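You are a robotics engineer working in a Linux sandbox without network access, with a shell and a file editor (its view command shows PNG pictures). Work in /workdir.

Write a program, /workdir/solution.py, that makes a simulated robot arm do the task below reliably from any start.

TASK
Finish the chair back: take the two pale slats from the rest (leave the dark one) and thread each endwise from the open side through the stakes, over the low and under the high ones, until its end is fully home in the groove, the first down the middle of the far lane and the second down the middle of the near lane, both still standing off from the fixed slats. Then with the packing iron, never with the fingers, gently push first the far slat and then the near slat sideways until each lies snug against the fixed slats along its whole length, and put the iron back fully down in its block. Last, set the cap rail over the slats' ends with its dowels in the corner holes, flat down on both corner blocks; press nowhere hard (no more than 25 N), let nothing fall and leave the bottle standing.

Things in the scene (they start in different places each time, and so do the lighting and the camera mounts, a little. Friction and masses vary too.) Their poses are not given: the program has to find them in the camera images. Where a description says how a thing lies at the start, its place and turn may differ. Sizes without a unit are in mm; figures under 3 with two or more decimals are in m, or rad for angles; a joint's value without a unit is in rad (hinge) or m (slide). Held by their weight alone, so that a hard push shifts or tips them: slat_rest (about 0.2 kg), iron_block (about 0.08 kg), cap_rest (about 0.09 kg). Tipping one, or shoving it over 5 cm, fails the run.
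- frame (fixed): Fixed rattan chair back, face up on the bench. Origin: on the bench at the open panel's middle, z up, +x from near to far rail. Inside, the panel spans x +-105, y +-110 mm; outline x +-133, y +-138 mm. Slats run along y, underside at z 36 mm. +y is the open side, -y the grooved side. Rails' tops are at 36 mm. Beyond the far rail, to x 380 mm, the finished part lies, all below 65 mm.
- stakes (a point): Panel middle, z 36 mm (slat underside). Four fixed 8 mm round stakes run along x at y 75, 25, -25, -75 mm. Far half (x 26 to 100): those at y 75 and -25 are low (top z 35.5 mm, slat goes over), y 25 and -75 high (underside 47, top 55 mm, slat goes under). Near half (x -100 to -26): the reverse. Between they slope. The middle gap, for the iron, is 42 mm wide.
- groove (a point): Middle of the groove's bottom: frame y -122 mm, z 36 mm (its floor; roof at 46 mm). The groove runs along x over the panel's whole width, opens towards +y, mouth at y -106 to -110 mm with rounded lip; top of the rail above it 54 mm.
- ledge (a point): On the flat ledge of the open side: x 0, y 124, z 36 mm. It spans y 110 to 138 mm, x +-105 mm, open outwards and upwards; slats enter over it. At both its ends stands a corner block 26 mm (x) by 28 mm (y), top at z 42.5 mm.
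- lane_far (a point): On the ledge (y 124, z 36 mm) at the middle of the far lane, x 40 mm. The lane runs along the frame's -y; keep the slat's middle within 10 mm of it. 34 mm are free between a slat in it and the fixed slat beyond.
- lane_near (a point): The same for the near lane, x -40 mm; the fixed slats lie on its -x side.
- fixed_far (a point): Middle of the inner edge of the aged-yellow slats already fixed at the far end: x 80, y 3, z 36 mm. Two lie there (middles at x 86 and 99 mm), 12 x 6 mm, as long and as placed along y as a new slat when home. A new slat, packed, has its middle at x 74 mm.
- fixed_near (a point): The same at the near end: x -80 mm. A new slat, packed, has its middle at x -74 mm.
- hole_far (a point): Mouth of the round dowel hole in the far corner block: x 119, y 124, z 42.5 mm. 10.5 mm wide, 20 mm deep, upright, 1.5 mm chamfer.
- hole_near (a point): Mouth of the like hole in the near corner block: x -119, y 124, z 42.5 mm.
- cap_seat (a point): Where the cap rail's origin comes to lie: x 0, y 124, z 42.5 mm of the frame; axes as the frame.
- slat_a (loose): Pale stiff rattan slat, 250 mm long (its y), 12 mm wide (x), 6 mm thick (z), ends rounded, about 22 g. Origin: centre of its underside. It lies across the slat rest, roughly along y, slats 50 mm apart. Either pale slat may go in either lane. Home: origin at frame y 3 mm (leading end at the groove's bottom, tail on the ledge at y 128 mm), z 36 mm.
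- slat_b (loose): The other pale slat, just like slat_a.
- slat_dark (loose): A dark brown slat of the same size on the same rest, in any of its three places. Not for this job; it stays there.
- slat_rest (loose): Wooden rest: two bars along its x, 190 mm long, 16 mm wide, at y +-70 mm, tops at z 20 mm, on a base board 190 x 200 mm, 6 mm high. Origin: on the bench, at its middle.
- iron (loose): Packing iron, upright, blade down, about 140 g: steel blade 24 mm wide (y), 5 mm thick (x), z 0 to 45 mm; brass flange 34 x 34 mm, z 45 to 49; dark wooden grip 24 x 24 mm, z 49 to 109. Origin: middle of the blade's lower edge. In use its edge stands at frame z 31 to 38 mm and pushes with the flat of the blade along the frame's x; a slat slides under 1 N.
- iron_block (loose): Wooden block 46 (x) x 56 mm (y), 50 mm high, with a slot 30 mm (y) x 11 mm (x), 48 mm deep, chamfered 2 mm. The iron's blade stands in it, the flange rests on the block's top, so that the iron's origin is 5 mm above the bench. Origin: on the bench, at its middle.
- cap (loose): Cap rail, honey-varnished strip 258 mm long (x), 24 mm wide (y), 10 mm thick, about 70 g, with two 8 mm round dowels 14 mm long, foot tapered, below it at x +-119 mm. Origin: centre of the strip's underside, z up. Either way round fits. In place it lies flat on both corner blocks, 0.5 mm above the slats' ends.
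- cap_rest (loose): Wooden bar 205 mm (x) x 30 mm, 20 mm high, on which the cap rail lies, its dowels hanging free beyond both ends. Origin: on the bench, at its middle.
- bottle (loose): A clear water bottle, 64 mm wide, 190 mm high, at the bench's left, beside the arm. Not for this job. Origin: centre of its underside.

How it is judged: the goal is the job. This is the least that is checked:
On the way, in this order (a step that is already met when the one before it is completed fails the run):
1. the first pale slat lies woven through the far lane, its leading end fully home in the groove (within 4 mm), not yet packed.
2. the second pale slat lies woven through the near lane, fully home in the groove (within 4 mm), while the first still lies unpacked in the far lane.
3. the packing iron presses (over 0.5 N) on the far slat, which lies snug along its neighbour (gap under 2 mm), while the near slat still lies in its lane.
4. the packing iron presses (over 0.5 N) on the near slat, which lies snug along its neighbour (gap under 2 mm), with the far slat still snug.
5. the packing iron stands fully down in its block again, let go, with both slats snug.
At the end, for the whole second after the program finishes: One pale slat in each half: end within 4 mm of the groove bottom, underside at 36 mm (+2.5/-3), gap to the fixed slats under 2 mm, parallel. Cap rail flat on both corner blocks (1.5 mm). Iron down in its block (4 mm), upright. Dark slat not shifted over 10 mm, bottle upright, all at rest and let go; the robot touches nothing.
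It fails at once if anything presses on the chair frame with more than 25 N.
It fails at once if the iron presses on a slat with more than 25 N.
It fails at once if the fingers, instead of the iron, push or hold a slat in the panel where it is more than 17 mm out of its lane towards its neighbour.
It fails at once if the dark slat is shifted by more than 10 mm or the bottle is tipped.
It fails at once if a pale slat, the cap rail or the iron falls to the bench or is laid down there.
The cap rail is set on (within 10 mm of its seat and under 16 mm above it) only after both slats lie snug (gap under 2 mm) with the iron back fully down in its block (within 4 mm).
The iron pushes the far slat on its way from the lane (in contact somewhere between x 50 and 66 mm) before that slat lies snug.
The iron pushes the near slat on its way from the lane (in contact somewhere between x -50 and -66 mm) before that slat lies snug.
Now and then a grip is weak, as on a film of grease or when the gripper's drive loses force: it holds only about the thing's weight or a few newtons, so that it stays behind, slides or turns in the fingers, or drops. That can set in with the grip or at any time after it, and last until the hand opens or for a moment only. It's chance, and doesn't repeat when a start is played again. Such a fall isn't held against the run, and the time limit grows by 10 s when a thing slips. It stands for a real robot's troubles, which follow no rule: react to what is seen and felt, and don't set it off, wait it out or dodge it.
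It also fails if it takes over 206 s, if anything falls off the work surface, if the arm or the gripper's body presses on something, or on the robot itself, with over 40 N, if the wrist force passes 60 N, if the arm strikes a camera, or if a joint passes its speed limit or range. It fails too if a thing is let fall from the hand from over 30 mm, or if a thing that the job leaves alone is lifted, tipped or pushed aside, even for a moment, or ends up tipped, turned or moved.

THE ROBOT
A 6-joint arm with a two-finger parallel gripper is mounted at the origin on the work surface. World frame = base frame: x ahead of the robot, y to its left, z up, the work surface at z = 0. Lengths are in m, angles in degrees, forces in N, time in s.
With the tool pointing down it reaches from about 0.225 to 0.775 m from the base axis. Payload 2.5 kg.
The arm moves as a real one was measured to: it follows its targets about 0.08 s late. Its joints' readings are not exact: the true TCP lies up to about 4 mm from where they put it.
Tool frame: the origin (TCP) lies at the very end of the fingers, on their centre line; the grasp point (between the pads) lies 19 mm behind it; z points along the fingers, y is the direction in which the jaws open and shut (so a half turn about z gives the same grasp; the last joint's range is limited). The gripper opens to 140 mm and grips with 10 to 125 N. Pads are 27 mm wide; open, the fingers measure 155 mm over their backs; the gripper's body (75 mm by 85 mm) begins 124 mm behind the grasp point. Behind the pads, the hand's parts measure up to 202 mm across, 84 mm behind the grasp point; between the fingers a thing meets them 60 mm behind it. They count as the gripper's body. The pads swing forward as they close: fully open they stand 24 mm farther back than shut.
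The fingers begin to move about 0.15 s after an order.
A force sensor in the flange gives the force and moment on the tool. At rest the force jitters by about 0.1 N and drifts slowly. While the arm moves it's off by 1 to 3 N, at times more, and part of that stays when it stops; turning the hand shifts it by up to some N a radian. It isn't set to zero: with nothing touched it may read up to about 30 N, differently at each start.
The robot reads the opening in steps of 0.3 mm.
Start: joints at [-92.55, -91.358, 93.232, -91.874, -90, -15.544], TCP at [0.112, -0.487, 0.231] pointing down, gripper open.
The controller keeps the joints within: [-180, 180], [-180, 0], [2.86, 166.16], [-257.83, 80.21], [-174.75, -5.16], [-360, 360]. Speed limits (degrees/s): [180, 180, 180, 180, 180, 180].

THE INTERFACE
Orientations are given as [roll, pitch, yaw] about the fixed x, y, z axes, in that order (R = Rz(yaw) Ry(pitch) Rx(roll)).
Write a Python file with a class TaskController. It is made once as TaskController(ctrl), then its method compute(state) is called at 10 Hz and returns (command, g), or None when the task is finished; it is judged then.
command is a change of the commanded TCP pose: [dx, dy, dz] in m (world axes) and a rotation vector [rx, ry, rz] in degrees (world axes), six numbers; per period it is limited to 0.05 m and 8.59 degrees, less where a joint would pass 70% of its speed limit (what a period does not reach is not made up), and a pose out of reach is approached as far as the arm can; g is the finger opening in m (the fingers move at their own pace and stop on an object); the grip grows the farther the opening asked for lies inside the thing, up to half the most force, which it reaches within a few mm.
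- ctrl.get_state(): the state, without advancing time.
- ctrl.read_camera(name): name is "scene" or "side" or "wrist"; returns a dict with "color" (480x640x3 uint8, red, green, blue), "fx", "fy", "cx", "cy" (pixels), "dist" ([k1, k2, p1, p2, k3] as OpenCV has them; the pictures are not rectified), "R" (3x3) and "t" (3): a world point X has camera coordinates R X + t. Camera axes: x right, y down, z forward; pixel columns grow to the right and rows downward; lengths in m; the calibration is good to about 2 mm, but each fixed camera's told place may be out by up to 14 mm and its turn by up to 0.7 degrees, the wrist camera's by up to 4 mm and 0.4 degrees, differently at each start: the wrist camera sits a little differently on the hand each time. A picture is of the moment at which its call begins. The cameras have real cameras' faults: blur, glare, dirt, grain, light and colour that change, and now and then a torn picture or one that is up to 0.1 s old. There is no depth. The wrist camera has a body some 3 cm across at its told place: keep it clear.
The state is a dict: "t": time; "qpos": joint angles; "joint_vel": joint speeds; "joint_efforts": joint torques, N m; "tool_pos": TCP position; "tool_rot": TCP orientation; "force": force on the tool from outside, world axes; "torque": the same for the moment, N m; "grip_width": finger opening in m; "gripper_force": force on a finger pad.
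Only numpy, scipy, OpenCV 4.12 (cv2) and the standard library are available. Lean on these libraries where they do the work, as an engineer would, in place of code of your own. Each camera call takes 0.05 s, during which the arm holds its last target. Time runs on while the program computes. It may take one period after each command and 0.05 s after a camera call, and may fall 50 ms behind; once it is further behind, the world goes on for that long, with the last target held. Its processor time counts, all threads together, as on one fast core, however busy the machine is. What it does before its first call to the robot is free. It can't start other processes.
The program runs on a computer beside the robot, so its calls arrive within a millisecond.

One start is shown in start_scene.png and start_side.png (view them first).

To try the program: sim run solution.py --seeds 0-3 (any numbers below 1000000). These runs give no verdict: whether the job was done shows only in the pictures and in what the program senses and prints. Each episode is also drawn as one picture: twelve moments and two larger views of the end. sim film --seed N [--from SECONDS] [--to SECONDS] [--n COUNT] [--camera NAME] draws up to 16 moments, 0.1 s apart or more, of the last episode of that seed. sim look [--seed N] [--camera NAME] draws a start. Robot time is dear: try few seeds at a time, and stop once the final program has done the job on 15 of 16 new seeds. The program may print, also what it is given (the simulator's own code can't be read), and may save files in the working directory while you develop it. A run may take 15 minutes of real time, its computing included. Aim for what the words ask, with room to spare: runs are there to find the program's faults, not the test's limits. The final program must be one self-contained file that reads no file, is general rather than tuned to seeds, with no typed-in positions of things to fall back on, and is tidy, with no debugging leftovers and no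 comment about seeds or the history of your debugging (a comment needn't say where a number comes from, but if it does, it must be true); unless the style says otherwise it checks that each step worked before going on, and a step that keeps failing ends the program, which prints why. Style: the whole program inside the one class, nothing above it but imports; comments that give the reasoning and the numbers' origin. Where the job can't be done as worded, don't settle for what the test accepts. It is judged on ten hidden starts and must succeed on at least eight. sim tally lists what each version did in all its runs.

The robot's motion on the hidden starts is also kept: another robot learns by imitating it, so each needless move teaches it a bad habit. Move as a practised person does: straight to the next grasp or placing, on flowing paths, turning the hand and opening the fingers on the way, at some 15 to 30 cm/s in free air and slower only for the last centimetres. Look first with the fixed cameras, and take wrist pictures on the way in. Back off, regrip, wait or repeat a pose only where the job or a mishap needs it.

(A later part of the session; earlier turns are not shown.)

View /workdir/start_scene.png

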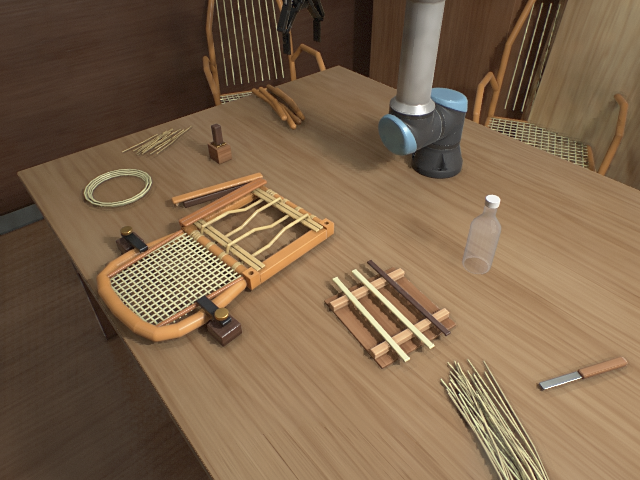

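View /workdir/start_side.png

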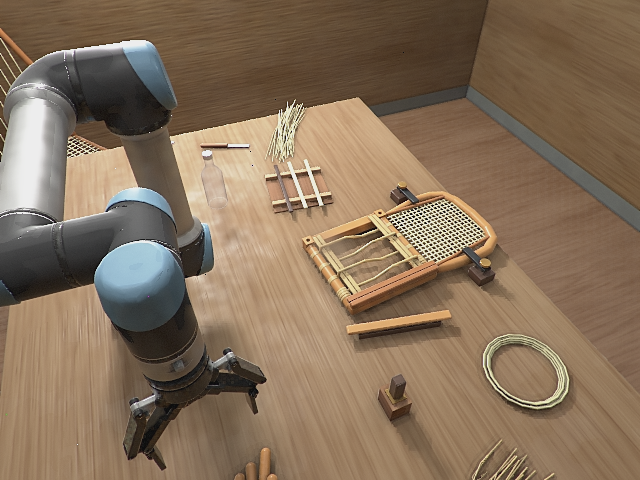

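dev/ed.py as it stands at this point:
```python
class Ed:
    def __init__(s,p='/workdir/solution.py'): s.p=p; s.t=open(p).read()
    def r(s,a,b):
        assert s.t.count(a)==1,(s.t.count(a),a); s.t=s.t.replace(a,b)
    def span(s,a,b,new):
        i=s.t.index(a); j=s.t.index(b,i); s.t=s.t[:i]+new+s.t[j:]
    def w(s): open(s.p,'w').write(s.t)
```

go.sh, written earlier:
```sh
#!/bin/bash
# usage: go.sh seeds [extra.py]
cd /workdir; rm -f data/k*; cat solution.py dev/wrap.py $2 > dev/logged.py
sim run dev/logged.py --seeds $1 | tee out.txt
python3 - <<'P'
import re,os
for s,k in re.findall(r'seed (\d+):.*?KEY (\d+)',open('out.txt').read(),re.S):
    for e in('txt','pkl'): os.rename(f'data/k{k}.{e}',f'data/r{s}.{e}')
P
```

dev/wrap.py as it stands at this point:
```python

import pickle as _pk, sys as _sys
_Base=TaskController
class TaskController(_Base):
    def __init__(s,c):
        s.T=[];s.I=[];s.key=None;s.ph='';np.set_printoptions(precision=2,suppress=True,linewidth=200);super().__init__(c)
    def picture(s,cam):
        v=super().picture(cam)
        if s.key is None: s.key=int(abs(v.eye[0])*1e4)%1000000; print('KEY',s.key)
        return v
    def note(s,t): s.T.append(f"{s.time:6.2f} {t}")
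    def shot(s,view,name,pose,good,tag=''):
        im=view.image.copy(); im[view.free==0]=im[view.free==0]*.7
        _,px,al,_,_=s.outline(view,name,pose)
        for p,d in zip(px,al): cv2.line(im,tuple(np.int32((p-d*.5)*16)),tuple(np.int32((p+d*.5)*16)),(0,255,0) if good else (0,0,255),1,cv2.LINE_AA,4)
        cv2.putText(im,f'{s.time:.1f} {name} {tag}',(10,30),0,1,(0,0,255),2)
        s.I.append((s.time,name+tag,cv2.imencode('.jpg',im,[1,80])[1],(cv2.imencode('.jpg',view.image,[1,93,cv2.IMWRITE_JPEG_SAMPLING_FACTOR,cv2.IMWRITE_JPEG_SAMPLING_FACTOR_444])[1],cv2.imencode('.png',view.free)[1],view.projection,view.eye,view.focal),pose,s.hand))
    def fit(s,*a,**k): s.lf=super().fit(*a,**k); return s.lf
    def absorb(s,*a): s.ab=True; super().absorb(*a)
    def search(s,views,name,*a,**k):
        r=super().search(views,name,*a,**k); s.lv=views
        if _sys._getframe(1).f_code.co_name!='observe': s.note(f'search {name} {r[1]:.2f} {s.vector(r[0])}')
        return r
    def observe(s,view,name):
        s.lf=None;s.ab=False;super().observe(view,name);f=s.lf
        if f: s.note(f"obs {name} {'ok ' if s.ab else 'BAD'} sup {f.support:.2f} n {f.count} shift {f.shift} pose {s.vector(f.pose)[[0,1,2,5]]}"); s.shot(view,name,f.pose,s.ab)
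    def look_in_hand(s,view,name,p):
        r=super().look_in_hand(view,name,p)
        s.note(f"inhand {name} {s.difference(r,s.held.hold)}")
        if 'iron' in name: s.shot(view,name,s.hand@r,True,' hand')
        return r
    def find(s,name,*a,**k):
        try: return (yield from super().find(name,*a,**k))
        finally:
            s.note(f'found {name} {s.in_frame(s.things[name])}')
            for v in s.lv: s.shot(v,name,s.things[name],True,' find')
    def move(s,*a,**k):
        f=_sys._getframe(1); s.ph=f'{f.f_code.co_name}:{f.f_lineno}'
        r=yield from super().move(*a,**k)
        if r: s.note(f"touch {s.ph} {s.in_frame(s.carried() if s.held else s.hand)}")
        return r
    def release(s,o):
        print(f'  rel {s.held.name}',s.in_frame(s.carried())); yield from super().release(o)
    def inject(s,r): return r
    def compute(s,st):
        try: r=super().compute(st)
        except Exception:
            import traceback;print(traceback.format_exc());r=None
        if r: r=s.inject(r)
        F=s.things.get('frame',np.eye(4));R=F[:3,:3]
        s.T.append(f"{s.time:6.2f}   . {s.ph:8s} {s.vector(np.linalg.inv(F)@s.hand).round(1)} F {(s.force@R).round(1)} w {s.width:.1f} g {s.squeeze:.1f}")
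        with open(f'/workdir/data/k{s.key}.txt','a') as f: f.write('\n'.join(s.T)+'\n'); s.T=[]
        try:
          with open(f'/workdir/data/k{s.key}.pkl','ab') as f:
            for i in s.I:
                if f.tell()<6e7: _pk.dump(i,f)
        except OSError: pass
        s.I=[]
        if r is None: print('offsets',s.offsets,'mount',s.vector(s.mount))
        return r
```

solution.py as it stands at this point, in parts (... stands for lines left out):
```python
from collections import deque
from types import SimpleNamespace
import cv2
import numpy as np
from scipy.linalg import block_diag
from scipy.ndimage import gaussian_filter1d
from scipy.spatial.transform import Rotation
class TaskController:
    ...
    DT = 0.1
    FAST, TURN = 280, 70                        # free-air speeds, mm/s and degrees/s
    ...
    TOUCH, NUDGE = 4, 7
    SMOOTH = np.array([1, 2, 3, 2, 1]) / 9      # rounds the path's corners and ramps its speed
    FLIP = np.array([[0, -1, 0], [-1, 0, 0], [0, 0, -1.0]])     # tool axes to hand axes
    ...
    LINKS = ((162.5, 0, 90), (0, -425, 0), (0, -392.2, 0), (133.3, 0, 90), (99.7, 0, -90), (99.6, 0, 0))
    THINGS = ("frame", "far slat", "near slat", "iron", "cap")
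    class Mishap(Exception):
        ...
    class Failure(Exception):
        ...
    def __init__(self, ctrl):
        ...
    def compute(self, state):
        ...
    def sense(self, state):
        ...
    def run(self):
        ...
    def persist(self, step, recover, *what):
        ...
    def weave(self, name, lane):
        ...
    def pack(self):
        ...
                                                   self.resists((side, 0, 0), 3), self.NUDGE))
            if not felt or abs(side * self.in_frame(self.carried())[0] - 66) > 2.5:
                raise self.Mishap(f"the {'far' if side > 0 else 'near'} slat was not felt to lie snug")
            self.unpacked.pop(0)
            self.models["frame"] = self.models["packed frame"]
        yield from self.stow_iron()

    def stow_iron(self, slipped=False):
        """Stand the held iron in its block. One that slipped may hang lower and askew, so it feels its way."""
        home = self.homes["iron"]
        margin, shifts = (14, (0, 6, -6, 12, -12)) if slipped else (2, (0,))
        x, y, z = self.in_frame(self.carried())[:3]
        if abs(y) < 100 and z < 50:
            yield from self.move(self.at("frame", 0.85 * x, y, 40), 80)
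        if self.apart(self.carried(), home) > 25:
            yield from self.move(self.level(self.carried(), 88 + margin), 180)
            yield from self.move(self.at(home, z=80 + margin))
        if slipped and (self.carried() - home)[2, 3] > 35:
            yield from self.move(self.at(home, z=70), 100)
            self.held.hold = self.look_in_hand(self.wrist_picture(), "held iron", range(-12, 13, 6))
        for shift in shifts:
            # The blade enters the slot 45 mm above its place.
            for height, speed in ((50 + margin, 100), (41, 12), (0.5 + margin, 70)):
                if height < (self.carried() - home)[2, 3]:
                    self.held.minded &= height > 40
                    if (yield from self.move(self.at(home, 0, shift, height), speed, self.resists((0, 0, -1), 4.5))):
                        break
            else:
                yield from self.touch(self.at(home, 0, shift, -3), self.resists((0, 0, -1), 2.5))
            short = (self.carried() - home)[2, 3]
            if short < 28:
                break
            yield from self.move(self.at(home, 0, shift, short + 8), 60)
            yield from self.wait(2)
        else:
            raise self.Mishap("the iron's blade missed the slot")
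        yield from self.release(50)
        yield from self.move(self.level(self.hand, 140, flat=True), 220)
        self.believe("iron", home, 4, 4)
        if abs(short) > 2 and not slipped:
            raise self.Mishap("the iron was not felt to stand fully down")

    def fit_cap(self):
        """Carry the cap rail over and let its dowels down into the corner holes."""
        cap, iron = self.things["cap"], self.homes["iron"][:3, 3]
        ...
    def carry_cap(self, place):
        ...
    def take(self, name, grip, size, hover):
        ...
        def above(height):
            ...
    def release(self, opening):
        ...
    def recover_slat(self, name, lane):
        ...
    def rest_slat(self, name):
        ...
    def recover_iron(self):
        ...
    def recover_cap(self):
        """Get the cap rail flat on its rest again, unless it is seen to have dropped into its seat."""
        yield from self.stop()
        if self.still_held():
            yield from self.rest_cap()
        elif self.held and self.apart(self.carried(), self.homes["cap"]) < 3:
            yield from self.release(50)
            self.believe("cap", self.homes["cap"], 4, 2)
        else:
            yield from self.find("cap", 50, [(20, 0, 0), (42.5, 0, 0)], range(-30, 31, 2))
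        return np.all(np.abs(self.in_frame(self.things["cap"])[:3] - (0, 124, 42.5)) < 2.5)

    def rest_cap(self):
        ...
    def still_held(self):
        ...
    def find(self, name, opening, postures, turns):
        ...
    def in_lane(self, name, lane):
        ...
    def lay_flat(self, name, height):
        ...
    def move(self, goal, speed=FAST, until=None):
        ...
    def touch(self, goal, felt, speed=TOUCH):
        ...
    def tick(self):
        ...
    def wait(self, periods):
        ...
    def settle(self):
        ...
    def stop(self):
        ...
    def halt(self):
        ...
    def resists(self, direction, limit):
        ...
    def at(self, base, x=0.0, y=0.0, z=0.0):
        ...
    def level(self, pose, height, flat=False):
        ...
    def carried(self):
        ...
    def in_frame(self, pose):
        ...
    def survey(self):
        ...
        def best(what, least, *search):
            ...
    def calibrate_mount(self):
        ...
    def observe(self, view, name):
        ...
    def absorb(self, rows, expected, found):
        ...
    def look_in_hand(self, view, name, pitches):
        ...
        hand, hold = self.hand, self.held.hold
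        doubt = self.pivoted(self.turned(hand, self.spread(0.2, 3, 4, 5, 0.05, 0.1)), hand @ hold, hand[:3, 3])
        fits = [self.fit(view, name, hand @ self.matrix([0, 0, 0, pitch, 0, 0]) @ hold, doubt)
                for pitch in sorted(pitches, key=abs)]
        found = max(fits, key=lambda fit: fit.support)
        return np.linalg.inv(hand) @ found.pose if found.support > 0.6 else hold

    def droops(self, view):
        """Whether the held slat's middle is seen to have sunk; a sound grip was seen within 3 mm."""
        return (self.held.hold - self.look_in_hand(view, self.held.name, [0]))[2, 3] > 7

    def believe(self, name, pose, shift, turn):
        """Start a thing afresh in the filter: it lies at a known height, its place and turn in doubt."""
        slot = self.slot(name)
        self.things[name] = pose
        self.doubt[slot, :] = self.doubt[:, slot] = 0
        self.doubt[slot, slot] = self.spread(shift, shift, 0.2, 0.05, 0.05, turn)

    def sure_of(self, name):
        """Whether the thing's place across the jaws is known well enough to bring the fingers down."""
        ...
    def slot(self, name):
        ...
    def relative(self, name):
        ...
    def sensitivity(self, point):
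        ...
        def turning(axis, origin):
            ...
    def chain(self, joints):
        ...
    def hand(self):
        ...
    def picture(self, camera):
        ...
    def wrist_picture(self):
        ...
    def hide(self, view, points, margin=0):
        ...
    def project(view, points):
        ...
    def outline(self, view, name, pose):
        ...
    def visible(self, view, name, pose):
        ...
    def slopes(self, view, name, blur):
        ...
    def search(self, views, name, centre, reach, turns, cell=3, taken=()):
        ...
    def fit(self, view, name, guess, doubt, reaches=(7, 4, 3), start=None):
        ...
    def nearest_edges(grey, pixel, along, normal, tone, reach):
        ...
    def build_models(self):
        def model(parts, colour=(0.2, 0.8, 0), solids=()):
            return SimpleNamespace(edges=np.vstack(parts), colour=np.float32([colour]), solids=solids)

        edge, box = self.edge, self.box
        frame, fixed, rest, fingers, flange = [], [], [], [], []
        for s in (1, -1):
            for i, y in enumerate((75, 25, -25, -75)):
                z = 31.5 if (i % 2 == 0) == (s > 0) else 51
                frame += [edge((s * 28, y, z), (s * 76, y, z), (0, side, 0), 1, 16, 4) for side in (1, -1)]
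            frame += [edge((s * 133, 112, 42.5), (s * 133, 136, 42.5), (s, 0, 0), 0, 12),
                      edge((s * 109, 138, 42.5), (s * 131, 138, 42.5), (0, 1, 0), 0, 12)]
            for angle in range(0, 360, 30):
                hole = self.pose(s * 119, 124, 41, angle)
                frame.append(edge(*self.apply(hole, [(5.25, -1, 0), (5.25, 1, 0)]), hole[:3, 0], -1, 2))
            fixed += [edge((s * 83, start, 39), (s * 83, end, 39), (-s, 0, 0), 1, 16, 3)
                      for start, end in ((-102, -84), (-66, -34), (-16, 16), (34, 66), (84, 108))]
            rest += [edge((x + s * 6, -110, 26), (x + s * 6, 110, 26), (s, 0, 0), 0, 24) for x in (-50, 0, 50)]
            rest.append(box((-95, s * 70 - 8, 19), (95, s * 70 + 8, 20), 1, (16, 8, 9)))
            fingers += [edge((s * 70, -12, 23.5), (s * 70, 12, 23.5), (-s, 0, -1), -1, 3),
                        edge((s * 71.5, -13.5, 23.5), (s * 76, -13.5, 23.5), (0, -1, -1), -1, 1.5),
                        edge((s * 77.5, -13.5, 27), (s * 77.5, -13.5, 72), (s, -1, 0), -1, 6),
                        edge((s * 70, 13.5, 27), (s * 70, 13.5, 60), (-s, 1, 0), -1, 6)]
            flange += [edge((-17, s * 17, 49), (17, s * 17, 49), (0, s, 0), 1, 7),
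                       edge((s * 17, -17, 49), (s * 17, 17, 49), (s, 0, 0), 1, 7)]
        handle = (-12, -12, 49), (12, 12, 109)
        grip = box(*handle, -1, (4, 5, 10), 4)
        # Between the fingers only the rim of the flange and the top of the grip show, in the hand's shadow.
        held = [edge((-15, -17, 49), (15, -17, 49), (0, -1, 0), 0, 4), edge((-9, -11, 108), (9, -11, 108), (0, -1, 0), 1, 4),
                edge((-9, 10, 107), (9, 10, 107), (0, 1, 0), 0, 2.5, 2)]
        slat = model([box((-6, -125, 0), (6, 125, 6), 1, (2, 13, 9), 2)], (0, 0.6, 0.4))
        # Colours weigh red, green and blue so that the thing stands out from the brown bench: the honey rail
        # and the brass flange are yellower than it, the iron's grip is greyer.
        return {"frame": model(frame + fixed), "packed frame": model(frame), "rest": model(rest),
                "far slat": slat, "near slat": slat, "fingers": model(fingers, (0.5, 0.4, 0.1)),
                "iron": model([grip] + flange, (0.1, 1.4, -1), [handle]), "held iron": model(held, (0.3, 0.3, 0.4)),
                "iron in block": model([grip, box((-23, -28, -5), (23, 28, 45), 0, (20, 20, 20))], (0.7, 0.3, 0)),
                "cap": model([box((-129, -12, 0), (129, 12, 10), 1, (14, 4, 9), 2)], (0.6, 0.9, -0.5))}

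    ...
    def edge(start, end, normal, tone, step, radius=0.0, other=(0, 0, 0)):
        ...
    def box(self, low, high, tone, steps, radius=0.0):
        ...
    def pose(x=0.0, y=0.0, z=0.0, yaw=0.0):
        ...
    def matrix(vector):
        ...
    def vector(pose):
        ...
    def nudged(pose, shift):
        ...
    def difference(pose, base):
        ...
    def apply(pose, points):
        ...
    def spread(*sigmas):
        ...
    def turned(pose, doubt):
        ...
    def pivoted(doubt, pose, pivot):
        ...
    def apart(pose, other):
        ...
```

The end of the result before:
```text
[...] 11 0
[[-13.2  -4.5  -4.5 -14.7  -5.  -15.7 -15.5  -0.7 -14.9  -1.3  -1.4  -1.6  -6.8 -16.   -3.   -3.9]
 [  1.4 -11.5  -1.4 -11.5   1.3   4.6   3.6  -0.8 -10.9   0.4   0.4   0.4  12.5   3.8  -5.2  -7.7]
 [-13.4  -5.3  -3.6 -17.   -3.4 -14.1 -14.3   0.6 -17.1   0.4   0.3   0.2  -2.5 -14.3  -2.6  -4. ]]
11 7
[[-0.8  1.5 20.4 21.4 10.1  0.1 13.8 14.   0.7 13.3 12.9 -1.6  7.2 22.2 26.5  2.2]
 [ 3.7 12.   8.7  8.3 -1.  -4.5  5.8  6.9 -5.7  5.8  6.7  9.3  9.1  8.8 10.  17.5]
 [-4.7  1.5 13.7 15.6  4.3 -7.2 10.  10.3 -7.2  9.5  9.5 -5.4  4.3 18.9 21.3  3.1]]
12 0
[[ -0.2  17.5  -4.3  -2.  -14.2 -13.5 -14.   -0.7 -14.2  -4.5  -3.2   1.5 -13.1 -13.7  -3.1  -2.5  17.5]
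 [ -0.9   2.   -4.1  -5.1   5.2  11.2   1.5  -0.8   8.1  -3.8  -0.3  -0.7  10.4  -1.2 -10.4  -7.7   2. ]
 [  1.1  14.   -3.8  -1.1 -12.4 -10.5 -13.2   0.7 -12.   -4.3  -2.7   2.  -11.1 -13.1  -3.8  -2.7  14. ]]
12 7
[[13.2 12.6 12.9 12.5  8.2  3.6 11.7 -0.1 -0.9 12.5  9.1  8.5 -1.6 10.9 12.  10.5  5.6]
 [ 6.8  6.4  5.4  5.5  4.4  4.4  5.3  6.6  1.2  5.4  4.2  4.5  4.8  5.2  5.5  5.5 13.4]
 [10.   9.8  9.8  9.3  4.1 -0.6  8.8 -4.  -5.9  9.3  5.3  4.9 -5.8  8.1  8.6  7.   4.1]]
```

```bash
cd /workdir/dev; python3 - <<'E'
from ed import *
e=Ed()
e.span("    def look_in_hand(","    def believe(",'''    def droops(self, view):
        """Whether the held slat is seen to have turned or slid down between the pads."""
        slat, hand = self.carried(), self.hand
        doubt = self.pivoted(self.turned(hand, self.spread(0.2, 3, 4, 5, 0.05, 0.1)), slat, hand[:3, 3])
        found = self.fit(view, self.held.name, slat, doubt)
        return found.support > 0.6 and found.shift[2] < -8

''')
e.span("        # Between the fingers only the rim","        slat = model(","")
e.r(''' "held iron": model(held, (0.3, 0.3, 0.4)),''','')
e.span("    def stow_iron(","        yield from self.release(50)",'''    def stow_iron(self, slipped=False):
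        """Stand the held iron in its block; the blade enters the slot 45 mm above its place."""
        home, extra = self.homes["iron"], 20 if slipped else 0
        x, y, z = self.in_frame(self.carried())[:3]
        if abs(y) < 100 and z < 50:
            yield from self.move(self.at("frame", 0.85 * x, y, 40), 80)
        if self.apart(self.carried(), home) > 5:
            yield from self.move(self.level(self.carried(), 90 + extra), 180)
            yield from self.move(self.at(home, z=82 + extra))
        shifts, legs = (0,), ((52, 100), (42, 14), (2.5, 70))
        if slipped:
            # It may hang lower and askew, so it feels for the slot, in a grip light enough to give way.
            shifts, legs = (0, 7, -7, 14, -14), ((85, 60), (1.5, 25))
            if self.squeeze > 25:
                self.opening = 22.5
        for shift in shifts:
            for height, speed in legs:
                if height < (self.carried() - home)[2, 3]:
                    self.held.minded &= height > 40
                    if (yield from self.move(self.at(home, 0, shift, height), speed, self.resists((0, 0, -1), 4.5))):
                        break
            else:
                yield from self.touch(self.at(home, 0, shift, -3), self.resists((0, 0, -1), 2.5))
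            short = (self.carried() - home)[2, 3]
            if short < 28:
                break
            yield from self.move(self.at(home, 0, shift, short + 10), 60)
            yield from self.wait(2)
            if shift != shifts[-1]:
                yield from self.move(self.at(home, 0, shifts[shifts.index(shift) + 1], short + 8), 40)
        else:
            raise self.Mishap("the iron's blade missed the slot")
''')
e.w()
e=Ed('wrap.py')
e.span("    def look_in_hand","    def find",'''    def droops(s,view):
        r=super().droops(view); s.note(f"inhand {s.lf.shift[2]:.1f} {s.lf.support:.2f}"); return r
''')
e.r("    def inject(s,r): return r\n",'''    FAULTS=[];cur=None
    def inject(s,r):
        h=s.held
        if s.cur:
            size,g,n=s.cur
            if n<=0 or s.opening>size+1: s.cur=None
            else: s.cur=(size,g,n-1); return r[0],g/1000
        elif h and h.minded:
            for f in s.FAULTS:
                name,cond,g,n=f
                if h.name==name and cond(s.in_frame(s.carried()),s):
                    s.FAULTS.remove(f); s.cur=(12 if 'slat' in name else 24,g,n); print(f'{s.time:.1f} INJECT',name,g,n,s.in_frame(s.carried())); return r[0],g/1000
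        return r
''')
e.w()
E
cat > f1.py <<'E'
TaskController.FAULTS=[('far slat',lambda p,s:p[2]>40,13,99),('near slat',lambda p,s:p[1]<200,13,99),('iron',lambda p,s:p[2]>70,24.2,1),('cap',lambda p,s:p[2]>85,25,99)]
E
./go.sh 13-15 dev/f1.py;  grep -h -E "found" ../data/r1[345].txt
```

```text
seed 13: stopped at 45.73 s: the force at the wrist passed 60 N (45.73 s, 1.79 s of it while the program computed)
  peaks (forces smoothed over 0.04 s; joint_speed as a share of its limit): {'wrist_N': 61.97, 'joint_speed': 0.26}
  printed:
    KEY 541643
    6.9 INJECT far slat 13 99 [-38.75 296.99  45.79   0.02  -0.02  -3.41]
    7.2 s: the grip on the far slat gave way
      rel far slat [-62.29 305.7   21.41   0.     0.02  -4.18]
      rel far slat [39.96  3.27 36.7   0.06  0.01  0.01]
    30.6 INJECT near slat 13 99 [-39.94 199.65  38.29  -0.     0.     0.  ]
    30.8 s: the grip on the near slat gave way
    40.3 s: no firm grip on the near slat
seed 14: stopped at 41.11 s: the force at the wrist passed 60 N (41.11 s, 1.83 s of it while the program computed)
  peaks (forces smoothed over 0.04 s; joint_speed as a share of its limit): {'wrist_N': 62.84, 'joint_speed': 0.24}
  printed:
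    KEY 575840
    7.2 INJECT far slat 13 99 [ 40.43 329.61  45.66   0.01  -0.02  -2.07]
    7.5 s: the grip on the far slat gave way
      rel far slat [39.98  3.7  36.8   0.03  0.    0.  ]
    26.0 INJECT near slat 13 99 [-39.92 199.64  38.26  -0.01  -0.     0.  ]
    26.2 s: the grip on the near slat gave way
    35.7 s: no firm grip on the near slat
seed 15: ran (76.94 s, 1.29 s of it while the program computed)
  peaks (forces smoothed over 0.04 s; joint_speed as a share of its limit): {'wrist_N': 5.53, 'joint_speed': 0.34}
  printed:
    KEY 644857
    7.2 INJECT far slat 13 99 [ 70.59 358.13  45.75   0.01  -0.03  -3.17]
    7.5 s: the grip on the far slat gave way
      rel far slat [39.96  4.09 36.71  0.07  0.01  0.02]
    26.4 INJECT near slat 13 99 [-39.93 199.65  38.29  -0.01   0.     0.  ]
    26.7 s: the grip on the near slat gave way
      rel near slat [-29.83 390.66  21.28  -0.02   0.01  -4.15]
      rel near slat [-40.03   3.09  36.75   0.04   0.01   0.01]
    52.9 INJECT iron 24.2 1 [  47.55 -305.63   81.8    -0.05   -0.01   32.65]
    53.1 s: the grip on the iron gave way
    59.8 s: no firm grip on the iron
    65.2 s: the iron is not seen where it should be
    70.4 s: the iron is not seen where it should be
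    75.6 s: the iron is not seen where it should be
    75.6 s: giving up: the iron is not seen where it should be, at the fifth try
    offsets [ 0.04  0.41 -0.24 -0.31  0.    1.73] mount [-3.22  0.03 -1.37 -0.13  0.13 -0.07]
seed 13 drawn, picture: /workdir/pics/film_43_13.png
seed 14 drawn, picture: /workdir/pics/film_43_14.png
seed 15 drawn, picture: /workdir/pics/film_43_15.png
3 run
 12.00 found far slat [ 14.38 279.04   1.13  -0.47   0.01  -1.76]
 36.69 found near slat [-39.01 194.58  24.85 -11.9   -0.16  -0.74]
 42.91 found near slat [-38.1  192.59  17.95 -12.9   -0.16  -1.22]
 12.12 found far slat [ 35.76 297.05  21.33   0.52   0.05  -4.02]
 32.09 found near slat [-38.72 194.5   26.13 -11.65  -0.17  -0.81]
 38.33 found near slat [-37.73 193.21  18.72 -13.08  -0.15  -1.11]
 12.10 found far slat [ 50.92 315.69  21.18   0.9    0.04  -5.85]
 32.54 found near slat [-39.01 180.74  33.46  -4.51  -0.01  -0.05]
 55.39 found iron [  26.02 -218.53    2.     -0.19    2.58   39.83]
 62.29 found iron [  27.22 -217.53   -7.65   -0.13   -2.34   37.09]
 67.49 found iron [  27.96 -217.22    4.69    0.03    1.25   39.58]
 72.69 found iron [  26.08 -219.12   14.36    0.02    1.51   40.  ]
```

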